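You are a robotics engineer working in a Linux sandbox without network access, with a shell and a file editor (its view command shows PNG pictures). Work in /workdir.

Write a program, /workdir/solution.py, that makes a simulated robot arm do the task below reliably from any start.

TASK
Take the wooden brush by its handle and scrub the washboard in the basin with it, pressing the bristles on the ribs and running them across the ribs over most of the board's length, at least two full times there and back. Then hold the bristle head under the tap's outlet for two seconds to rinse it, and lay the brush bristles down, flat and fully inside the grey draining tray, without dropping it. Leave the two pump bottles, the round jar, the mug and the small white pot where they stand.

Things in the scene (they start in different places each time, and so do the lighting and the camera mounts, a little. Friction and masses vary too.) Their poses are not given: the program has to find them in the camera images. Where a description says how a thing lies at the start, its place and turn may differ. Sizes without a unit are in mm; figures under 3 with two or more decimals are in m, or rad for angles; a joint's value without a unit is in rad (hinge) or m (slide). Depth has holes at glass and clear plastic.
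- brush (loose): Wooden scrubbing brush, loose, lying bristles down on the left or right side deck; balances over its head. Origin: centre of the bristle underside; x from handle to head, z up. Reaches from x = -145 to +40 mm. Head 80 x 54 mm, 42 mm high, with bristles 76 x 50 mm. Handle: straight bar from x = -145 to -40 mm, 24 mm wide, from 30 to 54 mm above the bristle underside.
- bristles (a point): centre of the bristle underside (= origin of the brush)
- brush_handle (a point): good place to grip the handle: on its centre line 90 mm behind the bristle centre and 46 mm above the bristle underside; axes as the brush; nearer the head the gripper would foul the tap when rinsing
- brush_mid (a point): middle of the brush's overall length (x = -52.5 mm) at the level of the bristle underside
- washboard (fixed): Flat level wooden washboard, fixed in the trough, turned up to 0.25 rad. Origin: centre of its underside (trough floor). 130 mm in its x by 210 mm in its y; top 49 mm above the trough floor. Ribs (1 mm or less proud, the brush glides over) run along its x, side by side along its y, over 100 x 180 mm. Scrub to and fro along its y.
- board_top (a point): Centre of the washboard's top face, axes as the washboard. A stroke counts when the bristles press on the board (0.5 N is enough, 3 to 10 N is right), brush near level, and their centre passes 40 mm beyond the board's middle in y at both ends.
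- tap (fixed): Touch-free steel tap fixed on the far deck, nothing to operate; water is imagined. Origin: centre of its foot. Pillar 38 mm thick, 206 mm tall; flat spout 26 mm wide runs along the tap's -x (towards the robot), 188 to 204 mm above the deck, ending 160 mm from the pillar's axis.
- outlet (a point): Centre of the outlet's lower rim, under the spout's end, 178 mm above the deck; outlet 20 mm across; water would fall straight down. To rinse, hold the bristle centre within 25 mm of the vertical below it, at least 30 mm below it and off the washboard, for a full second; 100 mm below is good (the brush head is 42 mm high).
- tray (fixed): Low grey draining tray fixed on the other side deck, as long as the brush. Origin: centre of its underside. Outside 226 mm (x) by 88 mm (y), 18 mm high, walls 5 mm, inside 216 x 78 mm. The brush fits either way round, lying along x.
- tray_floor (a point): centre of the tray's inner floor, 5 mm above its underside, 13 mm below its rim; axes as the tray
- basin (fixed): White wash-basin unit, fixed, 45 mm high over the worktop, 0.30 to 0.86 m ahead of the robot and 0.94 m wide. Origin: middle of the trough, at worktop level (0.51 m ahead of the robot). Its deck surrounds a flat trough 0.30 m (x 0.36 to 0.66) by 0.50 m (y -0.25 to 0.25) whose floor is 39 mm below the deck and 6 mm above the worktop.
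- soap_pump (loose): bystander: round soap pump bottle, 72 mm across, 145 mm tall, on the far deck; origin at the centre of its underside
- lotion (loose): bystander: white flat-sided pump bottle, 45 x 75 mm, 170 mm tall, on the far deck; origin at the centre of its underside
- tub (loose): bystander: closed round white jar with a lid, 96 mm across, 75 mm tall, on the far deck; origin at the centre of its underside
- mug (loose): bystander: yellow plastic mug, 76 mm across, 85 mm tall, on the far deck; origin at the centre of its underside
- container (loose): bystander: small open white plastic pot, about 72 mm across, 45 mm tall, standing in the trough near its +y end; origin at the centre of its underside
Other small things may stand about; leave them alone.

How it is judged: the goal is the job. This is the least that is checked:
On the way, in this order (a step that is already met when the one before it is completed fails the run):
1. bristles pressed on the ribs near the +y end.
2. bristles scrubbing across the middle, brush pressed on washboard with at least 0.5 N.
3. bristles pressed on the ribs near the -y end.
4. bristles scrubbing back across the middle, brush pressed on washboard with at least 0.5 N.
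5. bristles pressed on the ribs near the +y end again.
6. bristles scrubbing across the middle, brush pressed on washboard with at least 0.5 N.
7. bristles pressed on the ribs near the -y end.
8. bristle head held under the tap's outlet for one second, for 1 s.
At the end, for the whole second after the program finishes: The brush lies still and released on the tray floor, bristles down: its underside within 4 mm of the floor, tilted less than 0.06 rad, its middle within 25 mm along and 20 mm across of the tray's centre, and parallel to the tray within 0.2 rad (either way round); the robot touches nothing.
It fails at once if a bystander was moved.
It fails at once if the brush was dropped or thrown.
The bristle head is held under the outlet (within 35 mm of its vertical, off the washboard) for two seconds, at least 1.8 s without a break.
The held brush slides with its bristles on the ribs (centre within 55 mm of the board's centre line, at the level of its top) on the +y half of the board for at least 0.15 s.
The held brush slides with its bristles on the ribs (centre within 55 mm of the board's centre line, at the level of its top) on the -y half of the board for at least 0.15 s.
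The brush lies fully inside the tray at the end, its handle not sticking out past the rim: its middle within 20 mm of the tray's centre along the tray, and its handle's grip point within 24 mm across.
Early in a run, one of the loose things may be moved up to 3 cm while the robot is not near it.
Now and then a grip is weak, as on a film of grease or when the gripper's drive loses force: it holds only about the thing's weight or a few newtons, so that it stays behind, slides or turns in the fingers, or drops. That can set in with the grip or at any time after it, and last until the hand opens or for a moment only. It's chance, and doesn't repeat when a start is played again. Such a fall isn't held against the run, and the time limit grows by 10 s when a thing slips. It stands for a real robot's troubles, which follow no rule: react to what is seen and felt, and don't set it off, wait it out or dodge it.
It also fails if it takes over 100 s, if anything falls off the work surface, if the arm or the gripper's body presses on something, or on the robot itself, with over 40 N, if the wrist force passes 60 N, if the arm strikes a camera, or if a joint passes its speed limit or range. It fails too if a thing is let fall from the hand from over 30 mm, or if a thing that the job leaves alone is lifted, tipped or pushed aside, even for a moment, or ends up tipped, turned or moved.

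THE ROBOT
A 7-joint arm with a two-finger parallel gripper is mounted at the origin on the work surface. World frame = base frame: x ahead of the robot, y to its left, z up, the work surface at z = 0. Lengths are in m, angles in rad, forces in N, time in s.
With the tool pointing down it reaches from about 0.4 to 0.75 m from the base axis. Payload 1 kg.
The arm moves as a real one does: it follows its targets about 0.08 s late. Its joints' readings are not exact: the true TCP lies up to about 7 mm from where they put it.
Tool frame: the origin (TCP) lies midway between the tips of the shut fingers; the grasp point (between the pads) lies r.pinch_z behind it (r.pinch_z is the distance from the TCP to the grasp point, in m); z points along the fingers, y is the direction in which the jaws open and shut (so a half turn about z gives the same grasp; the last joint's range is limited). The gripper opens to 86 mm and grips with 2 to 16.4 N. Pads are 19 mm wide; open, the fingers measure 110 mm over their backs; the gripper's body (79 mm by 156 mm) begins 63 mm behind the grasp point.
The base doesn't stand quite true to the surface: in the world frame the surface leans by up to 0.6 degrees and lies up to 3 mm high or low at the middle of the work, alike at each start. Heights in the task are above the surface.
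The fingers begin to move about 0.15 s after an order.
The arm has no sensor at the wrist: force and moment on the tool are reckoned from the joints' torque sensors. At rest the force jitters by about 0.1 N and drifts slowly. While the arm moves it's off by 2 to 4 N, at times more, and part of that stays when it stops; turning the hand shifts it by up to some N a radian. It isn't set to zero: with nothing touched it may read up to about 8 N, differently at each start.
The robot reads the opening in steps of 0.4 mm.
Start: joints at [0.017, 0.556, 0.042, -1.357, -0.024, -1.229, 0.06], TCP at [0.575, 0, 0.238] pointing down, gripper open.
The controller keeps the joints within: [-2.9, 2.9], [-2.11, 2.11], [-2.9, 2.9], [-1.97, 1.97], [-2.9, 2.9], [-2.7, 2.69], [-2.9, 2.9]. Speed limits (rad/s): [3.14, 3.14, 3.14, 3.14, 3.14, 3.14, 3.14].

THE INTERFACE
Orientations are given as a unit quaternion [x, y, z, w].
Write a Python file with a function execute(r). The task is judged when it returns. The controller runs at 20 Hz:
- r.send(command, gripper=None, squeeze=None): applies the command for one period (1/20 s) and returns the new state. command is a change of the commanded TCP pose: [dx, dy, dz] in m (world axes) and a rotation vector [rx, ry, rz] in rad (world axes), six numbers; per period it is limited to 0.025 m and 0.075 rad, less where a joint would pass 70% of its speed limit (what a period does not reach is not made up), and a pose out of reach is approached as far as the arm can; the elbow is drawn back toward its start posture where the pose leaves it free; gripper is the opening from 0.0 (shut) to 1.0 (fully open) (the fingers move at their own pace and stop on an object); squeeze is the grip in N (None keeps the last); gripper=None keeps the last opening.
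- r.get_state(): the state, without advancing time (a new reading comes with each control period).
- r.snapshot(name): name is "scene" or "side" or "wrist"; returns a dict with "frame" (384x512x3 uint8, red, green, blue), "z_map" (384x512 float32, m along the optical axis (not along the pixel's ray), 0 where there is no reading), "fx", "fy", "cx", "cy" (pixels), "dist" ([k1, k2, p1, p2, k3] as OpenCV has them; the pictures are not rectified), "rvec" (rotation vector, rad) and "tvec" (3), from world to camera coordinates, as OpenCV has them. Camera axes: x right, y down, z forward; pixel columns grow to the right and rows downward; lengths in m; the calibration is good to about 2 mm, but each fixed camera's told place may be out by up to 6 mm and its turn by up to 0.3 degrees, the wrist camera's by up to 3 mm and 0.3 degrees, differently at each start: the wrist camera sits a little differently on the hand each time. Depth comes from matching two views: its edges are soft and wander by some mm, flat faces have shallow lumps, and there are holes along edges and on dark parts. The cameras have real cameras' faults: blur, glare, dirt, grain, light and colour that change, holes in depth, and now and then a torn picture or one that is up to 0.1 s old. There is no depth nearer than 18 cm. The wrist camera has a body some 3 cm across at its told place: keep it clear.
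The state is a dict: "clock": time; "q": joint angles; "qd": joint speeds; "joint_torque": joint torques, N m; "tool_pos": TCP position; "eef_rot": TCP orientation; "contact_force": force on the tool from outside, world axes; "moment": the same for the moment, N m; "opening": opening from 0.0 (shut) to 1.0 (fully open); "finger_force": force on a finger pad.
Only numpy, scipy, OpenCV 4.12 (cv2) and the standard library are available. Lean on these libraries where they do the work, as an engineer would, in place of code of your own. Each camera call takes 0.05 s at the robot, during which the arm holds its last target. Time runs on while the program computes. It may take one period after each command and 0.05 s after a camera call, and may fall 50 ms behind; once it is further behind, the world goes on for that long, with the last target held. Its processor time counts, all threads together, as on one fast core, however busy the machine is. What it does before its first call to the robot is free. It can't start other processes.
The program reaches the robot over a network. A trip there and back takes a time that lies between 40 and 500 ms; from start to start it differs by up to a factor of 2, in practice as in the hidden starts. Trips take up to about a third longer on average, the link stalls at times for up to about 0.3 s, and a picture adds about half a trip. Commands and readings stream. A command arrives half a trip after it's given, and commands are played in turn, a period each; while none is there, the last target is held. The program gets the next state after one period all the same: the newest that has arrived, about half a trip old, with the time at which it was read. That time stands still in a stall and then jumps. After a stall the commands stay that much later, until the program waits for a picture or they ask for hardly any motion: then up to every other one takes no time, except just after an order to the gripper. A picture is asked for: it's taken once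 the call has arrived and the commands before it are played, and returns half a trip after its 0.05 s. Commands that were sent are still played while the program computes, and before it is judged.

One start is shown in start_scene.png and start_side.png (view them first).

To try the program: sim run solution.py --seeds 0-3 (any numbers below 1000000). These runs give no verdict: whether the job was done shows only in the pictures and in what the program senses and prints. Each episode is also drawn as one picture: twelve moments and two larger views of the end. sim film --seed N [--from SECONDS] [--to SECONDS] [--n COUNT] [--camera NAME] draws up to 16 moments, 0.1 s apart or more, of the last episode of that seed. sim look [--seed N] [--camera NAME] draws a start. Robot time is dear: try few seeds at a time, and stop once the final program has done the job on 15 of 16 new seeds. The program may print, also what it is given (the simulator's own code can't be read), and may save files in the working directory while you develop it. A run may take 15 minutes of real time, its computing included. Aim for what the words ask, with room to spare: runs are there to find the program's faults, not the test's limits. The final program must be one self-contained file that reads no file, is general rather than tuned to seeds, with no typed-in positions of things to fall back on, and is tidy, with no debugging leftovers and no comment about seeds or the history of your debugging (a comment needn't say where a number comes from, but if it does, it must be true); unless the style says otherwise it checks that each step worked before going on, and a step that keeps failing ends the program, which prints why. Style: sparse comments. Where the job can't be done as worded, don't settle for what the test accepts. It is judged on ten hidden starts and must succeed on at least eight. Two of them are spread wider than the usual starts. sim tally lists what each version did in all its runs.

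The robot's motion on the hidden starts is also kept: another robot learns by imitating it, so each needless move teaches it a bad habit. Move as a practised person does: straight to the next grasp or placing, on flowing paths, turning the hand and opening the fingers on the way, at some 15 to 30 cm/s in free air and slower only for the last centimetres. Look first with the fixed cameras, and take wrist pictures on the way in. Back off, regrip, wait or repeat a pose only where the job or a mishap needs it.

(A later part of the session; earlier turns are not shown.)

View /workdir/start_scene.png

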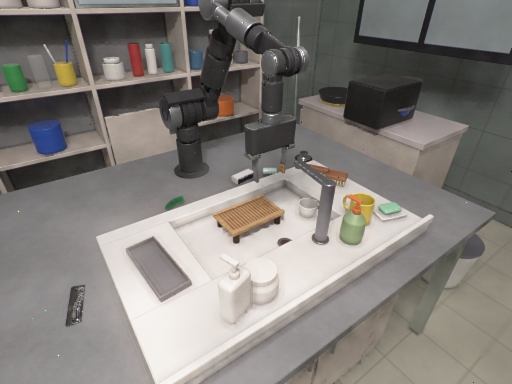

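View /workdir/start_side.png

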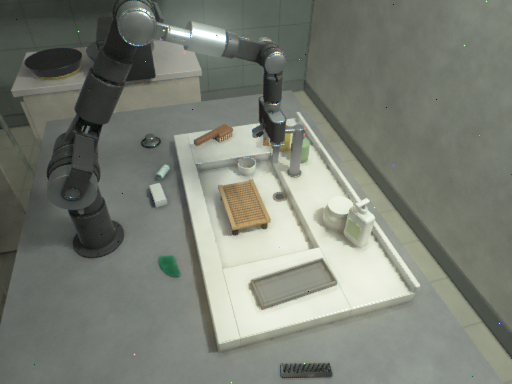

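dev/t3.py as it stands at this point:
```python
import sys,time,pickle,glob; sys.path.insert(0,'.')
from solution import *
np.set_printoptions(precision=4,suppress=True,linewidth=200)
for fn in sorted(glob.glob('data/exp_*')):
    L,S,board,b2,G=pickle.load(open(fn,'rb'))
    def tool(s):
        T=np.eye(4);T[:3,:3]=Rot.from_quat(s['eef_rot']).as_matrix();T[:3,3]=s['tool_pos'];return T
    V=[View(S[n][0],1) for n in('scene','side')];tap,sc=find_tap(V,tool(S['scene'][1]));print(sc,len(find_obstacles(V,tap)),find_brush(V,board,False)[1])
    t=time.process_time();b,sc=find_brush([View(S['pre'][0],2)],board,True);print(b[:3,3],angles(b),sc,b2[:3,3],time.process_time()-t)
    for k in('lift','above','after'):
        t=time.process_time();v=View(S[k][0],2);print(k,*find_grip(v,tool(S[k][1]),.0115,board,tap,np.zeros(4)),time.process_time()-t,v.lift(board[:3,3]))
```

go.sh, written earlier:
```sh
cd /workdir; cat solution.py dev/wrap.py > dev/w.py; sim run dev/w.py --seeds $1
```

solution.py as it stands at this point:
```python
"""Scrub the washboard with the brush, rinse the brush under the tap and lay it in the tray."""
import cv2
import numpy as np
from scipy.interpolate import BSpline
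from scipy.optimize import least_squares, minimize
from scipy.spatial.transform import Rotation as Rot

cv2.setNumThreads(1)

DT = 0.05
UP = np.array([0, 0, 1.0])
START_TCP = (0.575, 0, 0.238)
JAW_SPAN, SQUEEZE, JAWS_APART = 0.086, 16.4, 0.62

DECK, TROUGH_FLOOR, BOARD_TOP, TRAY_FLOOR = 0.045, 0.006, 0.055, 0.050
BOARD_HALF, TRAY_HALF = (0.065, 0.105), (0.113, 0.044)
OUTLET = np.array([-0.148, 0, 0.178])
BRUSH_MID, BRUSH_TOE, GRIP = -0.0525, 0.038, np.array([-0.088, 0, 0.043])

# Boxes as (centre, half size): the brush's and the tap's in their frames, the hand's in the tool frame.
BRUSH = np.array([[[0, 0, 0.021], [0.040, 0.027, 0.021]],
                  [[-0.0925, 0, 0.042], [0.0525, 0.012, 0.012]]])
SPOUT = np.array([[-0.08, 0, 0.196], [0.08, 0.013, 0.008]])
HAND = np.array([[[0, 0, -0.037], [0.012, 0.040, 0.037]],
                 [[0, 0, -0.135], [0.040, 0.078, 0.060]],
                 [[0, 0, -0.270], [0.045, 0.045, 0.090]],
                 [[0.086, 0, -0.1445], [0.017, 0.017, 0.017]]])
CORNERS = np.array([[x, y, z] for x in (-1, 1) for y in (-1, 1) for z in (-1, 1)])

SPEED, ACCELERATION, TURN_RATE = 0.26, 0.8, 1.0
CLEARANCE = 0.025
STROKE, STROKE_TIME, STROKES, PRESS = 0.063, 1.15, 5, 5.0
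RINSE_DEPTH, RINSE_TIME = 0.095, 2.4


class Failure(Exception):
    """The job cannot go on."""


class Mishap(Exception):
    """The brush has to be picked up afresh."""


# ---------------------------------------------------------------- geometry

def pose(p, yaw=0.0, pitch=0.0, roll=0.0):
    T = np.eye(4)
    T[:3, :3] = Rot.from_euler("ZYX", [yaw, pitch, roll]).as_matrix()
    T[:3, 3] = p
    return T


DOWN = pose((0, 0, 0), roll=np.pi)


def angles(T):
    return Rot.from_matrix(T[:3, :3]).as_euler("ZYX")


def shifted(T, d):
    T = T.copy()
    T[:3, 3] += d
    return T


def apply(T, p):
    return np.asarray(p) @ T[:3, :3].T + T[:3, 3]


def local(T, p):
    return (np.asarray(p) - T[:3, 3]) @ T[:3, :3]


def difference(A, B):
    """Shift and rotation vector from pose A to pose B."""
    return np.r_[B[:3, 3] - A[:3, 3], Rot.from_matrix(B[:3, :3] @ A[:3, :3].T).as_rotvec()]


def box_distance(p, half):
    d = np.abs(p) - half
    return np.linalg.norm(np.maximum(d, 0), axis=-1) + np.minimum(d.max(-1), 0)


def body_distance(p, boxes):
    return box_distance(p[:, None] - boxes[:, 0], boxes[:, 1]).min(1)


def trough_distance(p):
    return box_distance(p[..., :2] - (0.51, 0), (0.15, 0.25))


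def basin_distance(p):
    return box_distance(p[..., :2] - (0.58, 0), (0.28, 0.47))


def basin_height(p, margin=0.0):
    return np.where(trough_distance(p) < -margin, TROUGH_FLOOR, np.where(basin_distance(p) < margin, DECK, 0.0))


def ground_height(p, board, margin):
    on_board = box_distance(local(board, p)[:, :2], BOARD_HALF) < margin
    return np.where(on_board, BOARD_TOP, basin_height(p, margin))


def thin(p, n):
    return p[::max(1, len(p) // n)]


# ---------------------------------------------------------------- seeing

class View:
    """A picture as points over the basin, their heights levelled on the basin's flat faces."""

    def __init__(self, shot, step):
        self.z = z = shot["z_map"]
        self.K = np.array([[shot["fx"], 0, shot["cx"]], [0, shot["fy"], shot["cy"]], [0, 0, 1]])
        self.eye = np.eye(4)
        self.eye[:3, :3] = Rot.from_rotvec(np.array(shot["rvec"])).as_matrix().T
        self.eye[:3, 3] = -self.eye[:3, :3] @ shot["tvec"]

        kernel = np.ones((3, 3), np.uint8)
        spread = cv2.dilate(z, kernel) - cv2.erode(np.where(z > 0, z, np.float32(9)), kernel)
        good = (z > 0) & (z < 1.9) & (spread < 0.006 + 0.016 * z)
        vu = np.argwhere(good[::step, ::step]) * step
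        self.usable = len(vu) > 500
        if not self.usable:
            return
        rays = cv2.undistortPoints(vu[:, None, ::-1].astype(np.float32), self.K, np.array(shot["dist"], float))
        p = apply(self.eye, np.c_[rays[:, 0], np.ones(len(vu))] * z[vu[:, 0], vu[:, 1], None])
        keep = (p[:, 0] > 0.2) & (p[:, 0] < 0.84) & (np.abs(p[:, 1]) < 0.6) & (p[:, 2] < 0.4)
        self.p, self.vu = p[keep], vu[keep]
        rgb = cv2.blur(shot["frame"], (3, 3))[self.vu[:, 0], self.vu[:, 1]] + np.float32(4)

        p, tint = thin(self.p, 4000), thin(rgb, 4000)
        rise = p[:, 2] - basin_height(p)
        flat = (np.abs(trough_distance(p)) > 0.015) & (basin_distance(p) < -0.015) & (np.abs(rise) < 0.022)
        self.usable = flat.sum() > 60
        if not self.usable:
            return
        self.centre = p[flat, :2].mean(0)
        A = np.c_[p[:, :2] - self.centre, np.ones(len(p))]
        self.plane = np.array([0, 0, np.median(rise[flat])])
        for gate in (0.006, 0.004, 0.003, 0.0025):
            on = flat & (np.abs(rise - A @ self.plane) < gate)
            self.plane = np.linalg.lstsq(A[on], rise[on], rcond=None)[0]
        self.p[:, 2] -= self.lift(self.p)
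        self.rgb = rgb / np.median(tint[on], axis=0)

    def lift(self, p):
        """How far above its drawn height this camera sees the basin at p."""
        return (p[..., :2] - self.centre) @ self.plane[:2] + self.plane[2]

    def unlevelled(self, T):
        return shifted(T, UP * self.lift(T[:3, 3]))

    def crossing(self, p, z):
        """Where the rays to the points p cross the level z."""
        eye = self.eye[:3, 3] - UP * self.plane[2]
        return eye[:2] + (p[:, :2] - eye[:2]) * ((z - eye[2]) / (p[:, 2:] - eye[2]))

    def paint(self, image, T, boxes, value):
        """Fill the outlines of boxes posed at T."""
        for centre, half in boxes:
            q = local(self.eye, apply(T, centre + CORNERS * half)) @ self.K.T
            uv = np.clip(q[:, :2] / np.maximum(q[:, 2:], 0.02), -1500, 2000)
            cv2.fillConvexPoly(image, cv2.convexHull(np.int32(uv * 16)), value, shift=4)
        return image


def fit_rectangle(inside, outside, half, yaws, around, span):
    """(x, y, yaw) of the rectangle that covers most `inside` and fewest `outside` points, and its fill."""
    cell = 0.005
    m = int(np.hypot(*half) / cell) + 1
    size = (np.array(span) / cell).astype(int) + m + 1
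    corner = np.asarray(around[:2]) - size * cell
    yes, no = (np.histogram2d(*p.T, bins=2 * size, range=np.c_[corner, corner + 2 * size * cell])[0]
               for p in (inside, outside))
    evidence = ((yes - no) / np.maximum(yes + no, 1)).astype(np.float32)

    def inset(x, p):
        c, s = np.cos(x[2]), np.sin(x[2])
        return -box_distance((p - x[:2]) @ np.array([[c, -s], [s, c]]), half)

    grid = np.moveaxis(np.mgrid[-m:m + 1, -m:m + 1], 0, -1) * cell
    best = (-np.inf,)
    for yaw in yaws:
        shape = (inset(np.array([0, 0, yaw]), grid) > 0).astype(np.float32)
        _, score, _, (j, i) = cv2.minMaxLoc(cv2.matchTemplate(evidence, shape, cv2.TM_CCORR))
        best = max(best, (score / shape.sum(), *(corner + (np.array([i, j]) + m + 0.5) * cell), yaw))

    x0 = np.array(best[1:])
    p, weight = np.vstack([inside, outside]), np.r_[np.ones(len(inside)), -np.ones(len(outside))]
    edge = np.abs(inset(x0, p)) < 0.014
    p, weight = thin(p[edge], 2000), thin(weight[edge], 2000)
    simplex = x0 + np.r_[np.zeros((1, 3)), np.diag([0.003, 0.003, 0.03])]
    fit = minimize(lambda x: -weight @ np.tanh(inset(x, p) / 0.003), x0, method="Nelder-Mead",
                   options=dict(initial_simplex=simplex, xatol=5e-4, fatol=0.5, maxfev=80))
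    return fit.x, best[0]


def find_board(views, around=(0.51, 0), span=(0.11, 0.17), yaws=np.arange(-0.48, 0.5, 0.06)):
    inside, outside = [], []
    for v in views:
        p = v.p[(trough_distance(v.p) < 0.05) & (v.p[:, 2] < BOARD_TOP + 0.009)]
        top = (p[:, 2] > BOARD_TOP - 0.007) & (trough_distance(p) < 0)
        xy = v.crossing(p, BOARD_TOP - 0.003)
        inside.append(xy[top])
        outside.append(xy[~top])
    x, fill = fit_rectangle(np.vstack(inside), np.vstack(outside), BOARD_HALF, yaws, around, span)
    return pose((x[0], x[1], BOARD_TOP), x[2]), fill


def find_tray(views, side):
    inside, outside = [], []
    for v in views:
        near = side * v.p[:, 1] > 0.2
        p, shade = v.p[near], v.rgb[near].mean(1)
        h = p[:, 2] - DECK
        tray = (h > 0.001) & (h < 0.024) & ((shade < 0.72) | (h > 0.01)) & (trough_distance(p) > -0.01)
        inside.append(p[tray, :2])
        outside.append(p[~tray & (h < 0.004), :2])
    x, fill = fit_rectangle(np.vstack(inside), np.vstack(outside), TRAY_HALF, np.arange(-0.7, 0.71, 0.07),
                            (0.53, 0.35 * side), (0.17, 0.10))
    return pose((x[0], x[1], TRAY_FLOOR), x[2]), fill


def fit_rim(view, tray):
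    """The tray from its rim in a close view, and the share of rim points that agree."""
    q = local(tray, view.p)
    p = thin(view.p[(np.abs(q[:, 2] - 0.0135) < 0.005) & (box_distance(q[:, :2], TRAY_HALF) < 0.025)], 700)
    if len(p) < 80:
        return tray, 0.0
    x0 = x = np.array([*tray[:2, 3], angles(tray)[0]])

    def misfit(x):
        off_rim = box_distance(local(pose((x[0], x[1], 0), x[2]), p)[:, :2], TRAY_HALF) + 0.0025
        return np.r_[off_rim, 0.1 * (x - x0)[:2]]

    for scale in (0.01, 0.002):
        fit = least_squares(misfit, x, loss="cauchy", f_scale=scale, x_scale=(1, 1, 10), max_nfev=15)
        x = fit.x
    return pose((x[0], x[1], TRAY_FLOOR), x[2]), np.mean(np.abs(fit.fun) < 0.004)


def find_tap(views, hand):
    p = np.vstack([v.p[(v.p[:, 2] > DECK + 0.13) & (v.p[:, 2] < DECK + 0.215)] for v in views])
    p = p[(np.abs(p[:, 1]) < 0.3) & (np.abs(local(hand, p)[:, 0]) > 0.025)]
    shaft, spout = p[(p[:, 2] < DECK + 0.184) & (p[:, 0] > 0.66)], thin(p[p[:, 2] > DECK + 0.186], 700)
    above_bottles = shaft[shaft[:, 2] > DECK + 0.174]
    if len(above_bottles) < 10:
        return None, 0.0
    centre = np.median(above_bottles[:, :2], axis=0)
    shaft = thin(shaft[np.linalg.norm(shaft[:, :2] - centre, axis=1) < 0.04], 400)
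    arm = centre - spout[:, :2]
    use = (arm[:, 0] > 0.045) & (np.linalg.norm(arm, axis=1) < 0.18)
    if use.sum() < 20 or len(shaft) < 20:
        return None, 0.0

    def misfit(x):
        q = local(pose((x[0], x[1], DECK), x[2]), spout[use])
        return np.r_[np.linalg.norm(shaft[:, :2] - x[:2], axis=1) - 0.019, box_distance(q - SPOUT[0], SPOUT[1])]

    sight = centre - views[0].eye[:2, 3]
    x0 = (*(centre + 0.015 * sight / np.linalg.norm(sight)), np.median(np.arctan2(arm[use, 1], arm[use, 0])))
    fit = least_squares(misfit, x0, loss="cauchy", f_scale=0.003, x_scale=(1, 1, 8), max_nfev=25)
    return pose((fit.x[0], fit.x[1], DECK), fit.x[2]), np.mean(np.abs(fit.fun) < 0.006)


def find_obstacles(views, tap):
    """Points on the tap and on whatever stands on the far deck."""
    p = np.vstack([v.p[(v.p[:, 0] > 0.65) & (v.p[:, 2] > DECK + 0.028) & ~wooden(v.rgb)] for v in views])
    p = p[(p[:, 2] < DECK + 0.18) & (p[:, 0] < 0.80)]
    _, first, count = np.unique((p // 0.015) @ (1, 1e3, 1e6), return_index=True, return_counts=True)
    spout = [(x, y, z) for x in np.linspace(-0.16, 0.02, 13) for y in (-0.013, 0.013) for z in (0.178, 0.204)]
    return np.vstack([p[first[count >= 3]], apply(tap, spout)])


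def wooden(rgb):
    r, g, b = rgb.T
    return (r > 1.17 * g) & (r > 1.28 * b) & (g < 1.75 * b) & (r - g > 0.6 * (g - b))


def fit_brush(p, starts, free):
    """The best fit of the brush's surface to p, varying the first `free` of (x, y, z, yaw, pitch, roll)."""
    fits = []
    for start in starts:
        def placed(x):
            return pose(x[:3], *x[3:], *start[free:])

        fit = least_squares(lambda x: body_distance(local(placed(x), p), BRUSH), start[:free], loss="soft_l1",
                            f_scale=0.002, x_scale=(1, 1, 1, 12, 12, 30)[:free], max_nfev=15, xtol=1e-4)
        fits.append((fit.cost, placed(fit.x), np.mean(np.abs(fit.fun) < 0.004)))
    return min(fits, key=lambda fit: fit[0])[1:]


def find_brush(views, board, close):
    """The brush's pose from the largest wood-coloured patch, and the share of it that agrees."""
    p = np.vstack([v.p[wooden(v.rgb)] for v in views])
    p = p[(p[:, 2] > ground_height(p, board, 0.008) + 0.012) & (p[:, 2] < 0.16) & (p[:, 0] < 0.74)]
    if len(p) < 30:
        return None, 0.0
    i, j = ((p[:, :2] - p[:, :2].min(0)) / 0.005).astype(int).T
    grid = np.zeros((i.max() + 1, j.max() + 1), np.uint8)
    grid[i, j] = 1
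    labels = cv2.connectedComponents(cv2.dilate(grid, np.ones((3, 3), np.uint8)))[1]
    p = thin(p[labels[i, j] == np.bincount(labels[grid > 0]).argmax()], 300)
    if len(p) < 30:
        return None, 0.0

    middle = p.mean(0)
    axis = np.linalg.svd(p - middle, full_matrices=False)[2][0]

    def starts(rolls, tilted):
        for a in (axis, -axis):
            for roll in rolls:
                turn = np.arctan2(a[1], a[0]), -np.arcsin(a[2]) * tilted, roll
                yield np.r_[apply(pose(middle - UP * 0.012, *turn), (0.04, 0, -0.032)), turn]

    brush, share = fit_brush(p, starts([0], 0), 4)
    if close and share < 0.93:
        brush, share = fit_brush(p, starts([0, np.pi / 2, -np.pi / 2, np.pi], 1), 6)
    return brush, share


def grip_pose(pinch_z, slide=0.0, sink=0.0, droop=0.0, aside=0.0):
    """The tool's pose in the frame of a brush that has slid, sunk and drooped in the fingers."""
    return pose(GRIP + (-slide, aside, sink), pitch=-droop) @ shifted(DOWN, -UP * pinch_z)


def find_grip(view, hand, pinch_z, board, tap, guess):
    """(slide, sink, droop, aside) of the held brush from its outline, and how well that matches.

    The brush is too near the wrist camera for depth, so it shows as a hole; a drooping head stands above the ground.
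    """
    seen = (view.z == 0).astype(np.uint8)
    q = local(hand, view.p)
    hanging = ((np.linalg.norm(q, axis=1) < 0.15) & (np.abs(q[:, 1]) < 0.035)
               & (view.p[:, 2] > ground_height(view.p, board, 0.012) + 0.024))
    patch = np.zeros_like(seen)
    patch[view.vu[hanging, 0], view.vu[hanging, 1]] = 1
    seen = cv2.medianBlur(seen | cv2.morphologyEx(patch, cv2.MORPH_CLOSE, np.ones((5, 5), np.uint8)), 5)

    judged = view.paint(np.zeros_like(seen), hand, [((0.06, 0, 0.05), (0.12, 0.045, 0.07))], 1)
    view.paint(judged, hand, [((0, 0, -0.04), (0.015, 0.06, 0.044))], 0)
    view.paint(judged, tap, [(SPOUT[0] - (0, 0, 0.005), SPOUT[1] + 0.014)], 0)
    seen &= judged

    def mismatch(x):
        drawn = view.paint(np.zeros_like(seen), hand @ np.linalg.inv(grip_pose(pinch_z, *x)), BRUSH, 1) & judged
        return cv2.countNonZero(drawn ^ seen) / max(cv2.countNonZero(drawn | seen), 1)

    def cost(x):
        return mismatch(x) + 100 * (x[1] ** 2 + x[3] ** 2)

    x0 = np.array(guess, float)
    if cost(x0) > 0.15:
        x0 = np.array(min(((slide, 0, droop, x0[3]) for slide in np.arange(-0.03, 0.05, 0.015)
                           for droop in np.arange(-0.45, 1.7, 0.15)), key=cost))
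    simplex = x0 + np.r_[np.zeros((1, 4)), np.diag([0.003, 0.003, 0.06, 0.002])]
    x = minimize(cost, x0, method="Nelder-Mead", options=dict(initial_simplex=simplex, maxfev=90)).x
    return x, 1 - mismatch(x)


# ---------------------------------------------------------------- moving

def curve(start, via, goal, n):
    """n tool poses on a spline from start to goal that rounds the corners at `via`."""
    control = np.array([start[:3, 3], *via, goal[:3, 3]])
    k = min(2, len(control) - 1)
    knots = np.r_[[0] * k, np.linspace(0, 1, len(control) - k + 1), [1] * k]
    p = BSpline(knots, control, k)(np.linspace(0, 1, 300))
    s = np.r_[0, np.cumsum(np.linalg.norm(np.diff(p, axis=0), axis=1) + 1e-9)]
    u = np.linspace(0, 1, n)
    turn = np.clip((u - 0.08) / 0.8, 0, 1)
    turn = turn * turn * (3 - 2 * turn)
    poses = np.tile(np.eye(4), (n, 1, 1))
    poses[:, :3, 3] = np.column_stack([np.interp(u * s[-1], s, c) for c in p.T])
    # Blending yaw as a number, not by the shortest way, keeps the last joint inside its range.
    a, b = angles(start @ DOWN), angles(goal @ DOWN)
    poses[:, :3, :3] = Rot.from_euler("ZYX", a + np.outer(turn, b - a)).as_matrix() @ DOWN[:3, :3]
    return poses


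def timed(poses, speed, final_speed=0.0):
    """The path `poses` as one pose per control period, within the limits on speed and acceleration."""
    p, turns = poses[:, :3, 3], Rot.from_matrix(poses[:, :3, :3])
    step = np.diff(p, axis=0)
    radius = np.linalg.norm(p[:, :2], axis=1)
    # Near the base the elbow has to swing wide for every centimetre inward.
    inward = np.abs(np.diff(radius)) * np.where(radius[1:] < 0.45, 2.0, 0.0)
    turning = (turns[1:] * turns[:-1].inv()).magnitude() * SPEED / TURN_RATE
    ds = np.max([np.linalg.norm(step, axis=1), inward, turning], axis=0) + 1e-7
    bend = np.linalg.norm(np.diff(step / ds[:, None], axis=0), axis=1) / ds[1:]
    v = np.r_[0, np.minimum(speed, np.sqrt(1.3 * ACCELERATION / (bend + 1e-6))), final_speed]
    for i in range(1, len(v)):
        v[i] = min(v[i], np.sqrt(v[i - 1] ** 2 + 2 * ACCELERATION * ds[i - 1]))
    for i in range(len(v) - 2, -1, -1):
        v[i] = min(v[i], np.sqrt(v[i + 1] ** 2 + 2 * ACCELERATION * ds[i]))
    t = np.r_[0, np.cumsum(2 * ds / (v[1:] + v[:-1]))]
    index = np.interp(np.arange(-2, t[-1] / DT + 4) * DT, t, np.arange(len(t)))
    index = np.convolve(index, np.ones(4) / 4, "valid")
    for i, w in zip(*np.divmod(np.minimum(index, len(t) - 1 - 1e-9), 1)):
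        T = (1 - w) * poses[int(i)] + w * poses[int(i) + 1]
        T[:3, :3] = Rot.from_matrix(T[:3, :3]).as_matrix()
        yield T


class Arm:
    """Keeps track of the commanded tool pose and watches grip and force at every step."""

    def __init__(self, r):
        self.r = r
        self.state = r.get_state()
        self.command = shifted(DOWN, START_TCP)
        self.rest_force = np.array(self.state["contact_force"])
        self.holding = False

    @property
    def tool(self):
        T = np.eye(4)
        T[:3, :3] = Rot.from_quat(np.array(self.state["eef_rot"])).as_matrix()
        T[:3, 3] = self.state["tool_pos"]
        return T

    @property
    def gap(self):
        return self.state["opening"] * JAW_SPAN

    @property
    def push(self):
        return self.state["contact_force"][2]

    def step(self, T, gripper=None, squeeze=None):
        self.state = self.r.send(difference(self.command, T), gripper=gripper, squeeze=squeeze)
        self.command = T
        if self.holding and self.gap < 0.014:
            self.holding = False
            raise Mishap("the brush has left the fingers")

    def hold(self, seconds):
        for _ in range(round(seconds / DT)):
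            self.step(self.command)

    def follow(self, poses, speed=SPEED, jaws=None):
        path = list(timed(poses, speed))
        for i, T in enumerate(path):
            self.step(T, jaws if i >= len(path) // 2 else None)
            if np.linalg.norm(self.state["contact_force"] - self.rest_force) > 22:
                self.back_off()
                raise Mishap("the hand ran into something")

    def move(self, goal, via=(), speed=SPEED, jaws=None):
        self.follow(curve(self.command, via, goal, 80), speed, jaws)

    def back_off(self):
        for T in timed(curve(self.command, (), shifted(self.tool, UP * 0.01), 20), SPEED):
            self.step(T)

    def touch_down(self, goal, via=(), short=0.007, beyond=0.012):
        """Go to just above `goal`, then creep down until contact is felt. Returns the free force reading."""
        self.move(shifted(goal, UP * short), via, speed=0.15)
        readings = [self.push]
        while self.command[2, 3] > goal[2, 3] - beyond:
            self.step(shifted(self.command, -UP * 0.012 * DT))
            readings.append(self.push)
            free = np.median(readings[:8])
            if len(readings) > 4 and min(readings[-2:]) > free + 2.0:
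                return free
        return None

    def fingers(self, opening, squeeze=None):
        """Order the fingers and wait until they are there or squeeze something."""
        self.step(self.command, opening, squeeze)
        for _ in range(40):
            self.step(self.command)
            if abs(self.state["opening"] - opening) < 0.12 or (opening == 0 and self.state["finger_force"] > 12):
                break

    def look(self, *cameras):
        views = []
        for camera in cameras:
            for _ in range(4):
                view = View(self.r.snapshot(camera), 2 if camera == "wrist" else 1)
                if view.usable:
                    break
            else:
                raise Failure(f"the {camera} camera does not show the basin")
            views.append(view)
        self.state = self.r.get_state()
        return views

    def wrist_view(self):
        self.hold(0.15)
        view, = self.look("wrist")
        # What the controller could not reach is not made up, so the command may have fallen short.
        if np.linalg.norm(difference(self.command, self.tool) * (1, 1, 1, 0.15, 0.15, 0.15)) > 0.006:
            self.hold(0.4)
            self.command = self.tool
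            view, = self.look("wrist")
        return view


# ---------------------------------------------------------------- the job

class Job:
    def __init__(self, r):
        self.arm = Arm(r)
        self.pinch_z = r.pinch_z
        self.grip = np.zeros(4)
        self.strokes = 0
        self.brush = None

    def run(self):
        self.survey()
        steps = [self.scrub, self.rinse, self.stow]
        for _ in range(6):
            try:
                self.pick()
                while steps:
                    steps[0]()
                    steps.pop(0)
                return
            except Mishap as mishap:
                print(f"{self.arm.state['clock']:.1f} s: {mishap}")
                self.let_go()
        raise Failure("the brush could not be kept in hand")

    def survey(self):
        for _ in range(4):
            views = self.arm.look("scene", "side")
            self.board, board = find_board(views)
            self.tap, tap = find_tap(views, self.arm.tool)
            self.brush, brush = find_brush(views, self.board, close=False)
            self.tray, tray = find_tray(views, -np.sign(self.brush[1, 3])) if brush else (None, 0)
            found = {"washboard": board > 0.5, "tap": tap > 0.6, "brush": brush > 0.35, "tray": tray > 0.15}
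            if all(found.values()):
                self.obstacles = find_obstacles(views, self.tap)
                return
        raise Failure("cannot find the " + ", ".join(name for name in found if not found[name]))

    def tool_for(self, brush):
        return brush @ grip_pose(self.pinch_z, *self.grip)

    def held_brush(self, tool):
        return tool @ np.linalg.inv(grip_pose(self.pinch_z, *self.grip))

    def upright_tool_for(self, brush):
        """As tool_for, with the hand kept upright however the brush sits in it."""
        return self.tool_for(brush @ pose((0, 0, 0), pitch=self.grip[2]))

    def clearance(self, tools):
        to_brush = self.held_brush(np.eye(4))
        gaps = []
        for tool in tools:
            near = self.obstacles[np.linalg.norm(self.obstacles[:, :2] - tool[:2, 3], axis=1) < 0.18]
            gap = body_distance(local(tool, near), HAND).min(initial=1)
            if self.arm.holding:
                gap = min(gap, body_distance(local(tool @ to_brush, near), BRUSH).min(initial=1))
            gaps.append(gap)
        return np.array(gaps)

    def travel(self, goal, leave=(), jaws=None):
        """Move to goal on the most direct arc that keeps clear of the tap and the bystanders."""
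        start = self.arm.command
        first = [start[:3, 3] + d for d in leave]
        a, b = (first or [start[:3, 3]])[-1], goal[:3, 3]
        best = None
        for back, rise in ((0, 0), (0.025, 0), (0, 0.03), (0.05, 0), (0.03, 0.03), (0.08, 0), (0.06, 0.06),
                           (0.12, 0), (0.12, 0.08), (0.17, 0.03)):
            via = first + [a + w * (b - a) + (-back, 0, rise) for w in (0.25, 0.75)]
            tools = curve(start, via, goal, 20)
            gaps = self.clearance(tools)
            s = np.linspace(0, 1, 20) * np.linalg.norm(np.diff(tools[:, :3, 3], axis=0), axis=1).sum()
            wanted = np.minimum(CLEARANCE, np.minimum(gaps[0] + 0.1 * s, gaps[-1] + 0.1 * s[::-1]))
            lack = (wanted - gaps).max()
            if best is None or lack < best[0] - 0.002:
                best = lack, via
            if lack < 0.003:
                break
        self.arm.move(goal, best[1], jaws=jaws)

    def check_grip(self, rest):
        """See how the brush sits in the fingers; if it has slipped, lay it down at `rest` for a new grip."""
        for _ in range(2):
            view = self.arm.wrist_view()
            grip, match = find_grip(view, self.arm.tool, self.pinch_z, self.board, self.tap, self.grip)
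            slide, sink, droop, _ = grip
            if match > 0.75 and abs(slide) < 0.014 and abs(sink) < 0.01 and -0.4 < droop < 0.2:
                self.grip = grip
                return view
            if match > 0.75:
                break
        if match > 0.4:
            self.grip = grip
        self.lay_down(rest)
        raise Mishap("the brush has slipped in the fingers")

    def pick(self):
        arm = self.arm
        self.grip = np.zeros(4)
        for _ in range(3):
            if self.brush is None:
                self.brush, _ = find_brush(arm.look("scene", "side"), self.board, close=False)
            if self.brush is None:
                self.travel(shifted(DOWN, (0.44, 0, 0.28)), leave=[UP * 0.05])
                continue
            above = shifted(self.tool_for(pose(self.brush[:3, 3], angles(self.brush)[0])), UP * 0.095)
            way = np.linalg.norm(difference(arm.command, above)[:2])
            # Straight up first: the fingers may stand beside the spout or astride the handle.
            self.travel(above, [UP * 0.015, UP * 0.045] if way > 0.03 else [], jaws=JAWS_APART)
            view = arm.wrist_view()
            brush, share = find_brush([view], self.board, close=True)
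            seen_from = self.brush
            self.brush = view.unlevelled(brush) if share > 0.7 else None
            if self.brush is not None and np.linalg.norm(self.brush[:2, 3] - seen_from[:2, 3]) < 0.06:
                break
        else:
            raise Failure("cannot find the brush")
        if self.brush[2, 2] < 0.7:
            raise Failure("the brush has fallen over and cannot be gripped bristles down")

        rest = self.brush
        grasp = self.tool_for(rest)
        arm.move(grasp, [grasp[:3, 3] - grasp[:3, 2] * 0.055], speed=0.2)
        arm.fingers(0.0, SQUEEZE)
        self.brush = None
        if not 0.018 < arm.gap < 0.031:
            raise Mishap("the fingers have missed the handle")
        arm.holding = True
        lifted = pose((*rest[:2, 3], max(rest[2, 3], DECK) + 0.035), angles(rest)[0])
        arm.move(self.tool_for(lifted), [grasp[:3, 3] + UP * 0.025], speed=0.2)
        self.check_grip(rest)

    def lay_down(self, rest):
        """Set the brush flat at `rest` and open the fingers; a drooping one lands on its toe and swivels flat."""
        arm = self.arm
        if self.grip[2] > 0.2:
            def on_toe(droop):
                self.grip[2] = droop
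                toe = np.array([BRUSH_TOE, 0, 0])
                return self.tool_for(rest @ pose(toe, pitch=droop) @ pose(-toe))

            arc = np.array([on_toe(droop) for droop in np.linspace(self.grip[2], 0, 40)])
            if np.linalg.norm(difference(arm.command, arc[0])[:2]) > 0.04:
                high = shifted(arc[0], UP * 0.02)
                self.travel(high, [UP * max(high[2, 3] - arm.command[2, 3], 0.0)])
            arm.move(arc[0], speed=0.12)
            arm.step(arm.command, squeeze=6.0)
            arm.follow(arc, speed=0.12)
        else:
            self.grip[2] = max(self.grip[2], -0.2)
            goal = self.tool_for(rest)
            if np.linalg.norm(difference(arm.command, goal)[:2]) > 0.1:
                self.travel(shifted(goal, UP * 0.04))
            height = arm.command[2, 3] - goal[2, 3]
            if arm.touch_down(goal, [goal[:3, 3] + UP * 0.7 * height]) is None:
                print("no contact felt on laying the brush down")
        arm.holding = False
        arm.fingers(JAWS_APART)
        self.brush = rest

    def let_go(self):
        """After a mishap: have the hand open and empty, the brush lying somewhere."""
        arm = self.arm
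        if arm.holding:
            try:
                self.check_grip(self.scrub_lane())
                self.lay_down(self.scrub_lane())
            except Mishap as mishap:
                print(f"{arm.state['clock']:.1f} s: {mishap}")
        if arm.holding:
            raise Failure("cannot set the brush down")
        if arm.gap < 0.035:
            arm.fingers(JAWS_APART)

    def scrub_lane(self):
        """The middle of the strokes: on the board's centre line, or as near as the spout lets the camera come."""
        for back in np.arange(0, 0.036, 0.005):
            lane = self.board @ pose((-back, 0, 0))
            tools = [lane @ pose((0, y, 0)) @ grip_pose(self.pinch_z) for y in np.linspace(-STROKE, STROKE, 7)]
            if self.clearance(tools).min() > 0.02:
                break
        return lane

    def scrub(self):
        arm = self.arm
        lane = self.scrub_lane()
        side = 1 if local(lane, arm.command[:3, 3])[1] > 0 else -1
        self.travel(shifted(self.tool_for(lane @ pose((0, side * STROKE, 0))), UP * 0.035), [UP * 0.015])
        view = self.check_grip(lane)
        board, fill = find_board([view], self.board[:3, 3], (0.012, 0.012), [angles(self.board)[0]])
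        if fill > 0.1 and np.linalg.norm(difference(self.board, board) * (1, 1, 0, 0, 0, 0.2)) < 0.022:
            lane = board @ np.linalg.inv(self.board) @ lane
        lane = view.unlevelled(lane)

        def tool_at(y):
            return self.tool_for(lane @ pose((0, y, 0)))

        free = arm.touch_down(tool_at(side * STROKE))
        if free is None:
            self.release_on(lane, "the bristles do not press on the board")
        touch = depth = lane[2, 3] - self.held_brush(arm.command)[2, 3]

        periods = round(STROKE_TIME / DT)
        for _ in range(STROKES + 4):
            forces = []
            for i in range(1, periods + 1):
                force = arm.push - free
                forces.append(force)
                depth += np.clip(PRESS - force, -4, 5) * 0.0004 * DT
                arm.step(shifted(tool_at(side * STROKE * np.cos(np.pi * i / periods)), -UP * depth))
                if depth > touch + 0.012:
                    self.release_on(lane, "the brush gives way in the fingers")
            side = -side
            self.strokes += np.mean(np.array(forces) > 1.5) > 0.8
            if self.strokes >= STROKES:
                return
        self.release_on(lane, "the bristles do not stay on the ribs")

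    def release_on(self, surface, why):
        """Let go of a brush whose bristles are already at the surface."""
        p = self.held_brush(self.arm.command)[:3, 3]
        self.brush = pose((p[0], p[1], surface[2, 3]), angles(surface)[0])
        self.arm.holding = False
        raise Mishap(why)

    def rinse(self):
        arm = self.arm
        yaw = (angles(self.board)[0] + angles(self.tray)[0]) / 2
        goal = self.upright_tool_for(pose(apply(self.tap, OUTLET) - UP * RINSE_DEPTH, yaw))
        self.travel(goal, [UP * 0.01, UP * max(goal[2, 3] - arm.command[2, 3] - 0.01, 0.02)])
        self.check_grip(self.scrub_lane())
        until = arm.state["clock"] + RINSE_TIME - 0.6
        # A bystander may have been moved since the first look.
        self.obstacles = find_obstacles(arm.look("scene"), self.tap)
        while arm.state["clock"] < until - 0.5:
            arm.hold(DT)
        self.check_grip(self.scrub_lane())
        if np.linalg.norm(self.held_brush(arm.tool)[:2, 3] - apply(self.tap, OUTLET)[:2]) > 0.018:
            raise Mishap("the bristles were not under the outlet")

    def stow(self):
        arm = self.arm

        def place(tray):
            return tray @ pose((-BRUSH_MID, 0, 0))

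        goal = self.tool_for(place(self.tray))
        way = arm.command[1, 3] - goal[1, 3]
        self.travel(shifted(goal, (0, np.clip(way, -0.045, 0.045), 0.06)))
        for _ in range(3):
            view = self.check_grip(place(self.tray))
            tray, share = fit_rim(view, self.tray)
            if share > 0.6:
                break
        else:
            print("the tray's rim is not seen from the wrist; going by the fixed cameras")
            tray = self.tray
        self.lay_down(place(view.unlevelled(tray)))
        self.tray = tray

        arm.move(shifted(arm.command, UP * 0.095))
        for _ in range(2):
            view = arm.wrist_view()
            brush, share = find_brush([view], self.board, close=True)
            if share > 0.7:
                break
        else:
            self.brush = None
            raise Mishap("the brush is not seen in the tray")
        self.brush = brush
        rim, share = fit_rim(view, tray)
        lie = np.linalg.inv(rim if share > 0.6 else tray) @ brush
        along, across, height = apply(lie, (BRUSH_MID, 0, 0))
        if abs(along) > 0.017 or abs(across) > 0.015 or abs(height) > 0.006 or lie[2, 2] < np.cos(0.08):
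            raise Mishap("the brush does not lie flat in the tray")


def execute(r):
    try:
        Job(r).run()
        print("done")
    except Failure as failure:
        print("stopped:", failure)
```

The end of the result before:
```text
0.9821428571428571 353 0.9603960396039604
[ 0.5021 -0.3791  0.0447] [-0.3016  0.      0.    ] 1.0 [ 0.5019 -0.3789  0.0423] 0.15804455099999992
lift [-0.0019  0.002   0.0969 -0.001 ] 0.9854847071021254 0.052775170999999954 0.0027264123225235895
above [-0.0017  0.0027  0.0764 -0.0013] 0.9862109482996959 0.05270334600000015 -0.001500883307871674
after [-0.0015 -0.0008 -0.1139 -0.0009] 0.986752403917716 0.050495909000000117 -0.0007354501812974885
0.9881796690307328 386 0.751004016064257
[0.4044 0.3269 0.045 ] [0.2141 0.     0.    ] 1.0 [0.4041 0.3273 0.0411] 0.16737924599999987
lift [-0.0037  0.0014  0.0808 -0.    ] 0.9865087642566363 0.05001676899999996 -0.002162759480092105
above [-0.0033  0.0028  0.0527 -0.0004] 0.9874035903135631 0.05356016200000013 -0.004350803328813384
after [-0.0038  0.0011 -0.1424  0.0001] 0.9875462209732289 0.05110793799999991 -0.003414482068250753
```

```bash
cd /workdir; python3 - <<'E'
s=open('solution.py').read()
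s=s.replace('''        fit = least_squares(lambda x: body_distance(local(placed(x), p), BRUSH), start[:free], loss="soft_l1",
                            f_scale=0.002, x_scale=(1, 1, 1, 12, 12, 30)[:free], max_nfev=15, xtol=1e-4)
        fits.append((fit.cost, placed(fit.x), np.mean(np.abs(fit.fun) < 0.004)))
''','''        def misfit(x):
            q = local(placed(x), p)
            # Top faces alone leave some play sideways; the second term centres the brush in it.
            return np.r_[body_distance(q, BRUSH), 0.06 * q[:, 1]]

        fit = least_squares(misfit, start[:free], loss="soft_l1", f_scale=0.002,
                            x_scale=(1, 1, 1, 12, 12, 30)[:free], max_nfev=15, xtol=1e-4)
        fits.append((fit.cost, placed(fit.x), np.mean(np.abs(fit.fun[:len(p)]) < 0.004)))
''')
s=s.replace("[[[0, 0, 0.021], [0.040, 0.027, 0.021]]","[[[0, 0, 0.021], [0.040, 0.0265, 0.021]]")
open('solution.py','w').write(s)
E
export OMP_NUM_THREADS=1 OPENBLAS_NUM_THREADS=1; python3 dev/t3.py; bash dev/go.sh 0,3
cat > dev/plot.py <<'E'
import sys,pickle,cv2,numpy as np
rows=[]
for k in sys.argv[1:]:
    L=pickle.load(open(f'data/run_{k}.pkl','rb'));S=[s for s in L['steps'] if s[2].startswith('/scrub') and 'travel' not in s[2]]
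    im=np.full((300,1600,3),255,np.uint8)
    F=np.array([s[0]['contact_force'] for s in S]);P=np.array([s[0]['tool_pos'] for s in S]);C=np.array([s[1][:3,3] for s in S])
    n=sum('touch' in s[2] for s in S);b=np.median(F[max(0,n-18):n-6,2]);z0=C[n,2]
    for f in(0,3,10):cv2.line(im,(0,250-f*20),(1600,250-f*20),(200,200,200))
    def pl(y,c):cv2.polylines(im,[np.c_[np.arange(len(y))*6,250-y*20].astype(np.int32)],False,c,1,cv2.LINE_AA)
    pl(F[:,2]-b,(0,0,255));pl((P[:,2]-z0)*1000+8,(255,0,0));pl((C[:,2]-z0)*1000+8,(255,180,100));pl((P[:,1]-P[:,1].mean())*30+9,(0,160,0))
    cv2.putText(im,'%s q3 %.2f'%(k,S[n][0]['q'][2]),(5,290),0,.6,(0,0,0));rows.append(im)
cv2.imwrite('pics/plot.png',np.vstack(rows))
E
```

```text
0.9821428571428571 353 0.9537953795379538
[ 0.5016 -0.3787  0.0447] [-0.297  0.     0.   ] 1.0 [ 0.5019 -0.3789  0.0423] 0.03589239600000005
lift [-0.0018  0.0013  0.0729 -0.0009] 0.9871887841430989 0.04064580900000003 0.0027264123225235895
above [-0.0012  0.0011  0.0609 -0.0013] 0.986950668001519 0.03459805599999999 -0.001500883307871674
after [-0.0014  0.0007 -0.1615 -0.0009] 0.989823629472679 0.03547277500000001 -0.0007354501812974885
0.9881796690307328 386 0.7068273092369478
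[0.4046 0.3263 0.045 ] [0.2091 0.     0.    ] 1.0 [0.4041 0.3273 0.0411] 0.040608827000000014
lift [-0.0034  0.0017  0.0459 -0.    ] 0.9878098060344828 0.033247105000000055 -0.002162759480092105
above [-0.0029  0.0017  0.0364 -0.0004] 0.9877703658783101 0.0348540690000001 -0.004350803328813384
after [-0.002  -0.0038 -0.109   0.0002] 0.9843948199061919 0.033547121999999985 -0.003414482068250753
seed 0: ran (63.39 s, 0.24 s of it while the program computed)
  peaks (forces smoothed over 0.04 s; joint_speed as a share of its limit): {'wrist_N': 25.22, 'joint_speed': 0.33}
  printed:
    4.8 s: the fingers have missed the handle
    6.4 s: the hand ran into something
    17.5 s: the brush has left the fingers
    22.6 s: the brush has left the fingers
    43.0 s: the bristles do not stay on the ribs
    61.1 s: the bristles do not stay on the ribs
    stopped: the brush could not be kept in hand
    log 302070
      0.7 find_board [562.3, -36.5, 55.0, 0.173, 0.0, 0.0] 0.97 (32 ms)
      0.7 find_tap [751.7, 9.1, 45.0, 0.161, 0.0, 0.0] 1.00 (8 ms)
      0.7 find_brush [571.1, 371.7, 43.6, -0.012, 0.0, 0.0] 0.80 (40 ms)
      0.7 find_tray [502.2, -321.6, 50.0, 0.109, 0.0, 0.0] 0.92 (44 ms)
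      3.7 find_brush [566.6, 372.5, 44.7, -0.034, 0.0, 0.0] 1.00 (32 ms)
      5.6 find_brush [496.8, 368.1, 43.5, 2.924, 0.0, 0.0] 0.50 (28 ms)
     11.3 find_brush [578.1, 377.6, 44.7, 0.3, 0.0, 0.0] 1.00 (31 ms)
     15.3 find_brush [577.8, 376.7, 44.9, 0.259, 0.0, 0.0] 1.00 (34 ms)
     19.1 find_brush [580.4, 371.9, 43.1, 0.235, 0.0, 0.0] 0.88 (36 ms)
     20.4 find_brush [577.7, 375.0, 44.7, 0.251, 0.0, 0.0] 1.00 (23 ms)
     24.1 find_brush [578.6, 370.0, 44.2, 0.184, 0.0, 0.0] 0.80 (14 ms)
     25.4 find_brush [573.9, 375.0, 44.7, 0.233, 0.0, 0.0] 1.00 (31 ms)
     28.3 find_grip [-0.0042, 0.0028, 0.0663, -0.0005] 0.99 (34 ms)
     30.9 find_grip [-0.0031, 0.0019, 0.0817, -0.0017] 0.98 (24 ms)
     30.9 find_board [554.9, -30.1, 55.0, 0.174, 0.0, 0.0] 0.45 (20 ms)
     45.1 find_brush [571.7, -90.9, 54.9, 0.215, 0.0, 0.0] 1.00 (28 ms)
     47.7 find_grip [-0.0039, 0.0011, 0.0591, -0.0] 0.99 (40 ms)
     48.9 find_grip [-0.0045, 0.002, 0.0392, 0.001] 0.99 (24 ms)
     48.9 find_board [555.5, -25.1, 55.0, 0.187, 0.0, 0.0] 0.34 (24 ms)
seed 3: ran (48.89 s, 0.23 s of it while the program computed)
  peaks (forces smoothed over 0.04 s; joint_speed as a share of its limit): {'wrist_N': 8.35, 'joint_speed': 0.46}
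  printed:
    20.6 s: the bristles do not stay on the ribs
    37.9 s: the brush has slipped in the fingers
    done
    log 304961
      0.7 find_board [473.2, -44.9, 55.0, -0.04, 0.0, 0.0] 0.98 (34 ms)
      0.7 find_tap [714.2, 60.2, 45.0, -0.087, 0.0, 0.0] 0.98 (8 ms)
      0.7 find_brush [479.0, -370.2, 45.1, -0.254, 0.0, 0.0] 0.95 (44 ms)
      0.7 find_tray [567.5, 389.8, 50.0, -0.173, 0.0, 0.0] 0.47 (20 ms)
      3.7 find_brush [503.3, -372.5, 44.8, -0.222, 0.0, 0.0] 1.00 (18 ms)
      6.5 find_grip [-0.0024, 0.0002, 0.0579, -0.0009] 0.99 (30 ms)
      8.6 find_grip [-0.0002, -0.0007, 0.0303, -0.0018] 0.99 (28 ms)
      8.6 find_board [466.5, -37.9, 55.0, -0.032, 0.0, 0.0] 0.39 (23 ms)
     22.7 find_brush [474.9, 25.3, 54.8, -0.05, 0.0, 0.0] 1.00 (25 ms)
     25.4 find_grip [-0.0038, 0.0022, 0.0429, -0.0012] 0.99 (34 ms)
     26.6 find_grip [-0.0032, 0.0018, 0.0242, -0.0008] 0.99 (27 ms)
     26.6 find_board [465.5, -41.3, 55.0, -0.04, 0.0, 0.0] 0.44 (28 ms)
     31.3 find_grip [-0.0038, -0.0, 0.0688, 0.0] 1.00 (22 ms)
     33.3 find_grip [-0.0046, 0.0, 0.1, 0.0] 1.00 (21 ms)
     35.5 find_grip [-0.0046, 0.0014, 0.2579, -0.0006] 0.99 (25 ms)
     39.3 find_brush [623.1, 382.2, 49.6, -0.183, 0.0, 0.0] 1.00 (23 ms)
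     42.0 find_grip [-0.0038, 0.0029, 0.0266, -0.001] 0.99 (34 ms)
     43.2 find_grip [-0.0037, 0.0023, 0.0334, -0.0019] 0.99 (33 ms)
     43.2 fit_rim [567.6, 390.4, 50.0, -0.167, 0.0, 0.0] 1.00 (8 ms)
     47.4 find_brush [627.2, 382.8, 49.6, -0.172, 0.0, 0.0] 1.00 (25 ms)
     47.4 fit_rim [563.5, 390.4, 50.0, -0.17, 0.0, 0.0] 1.00 (16 ms)
seed 0 drawn, picture: /workdir/pics/film_30_0.png
seed 3 drawn, picture: /workdir/pics/film_30_3.png
2 run
```

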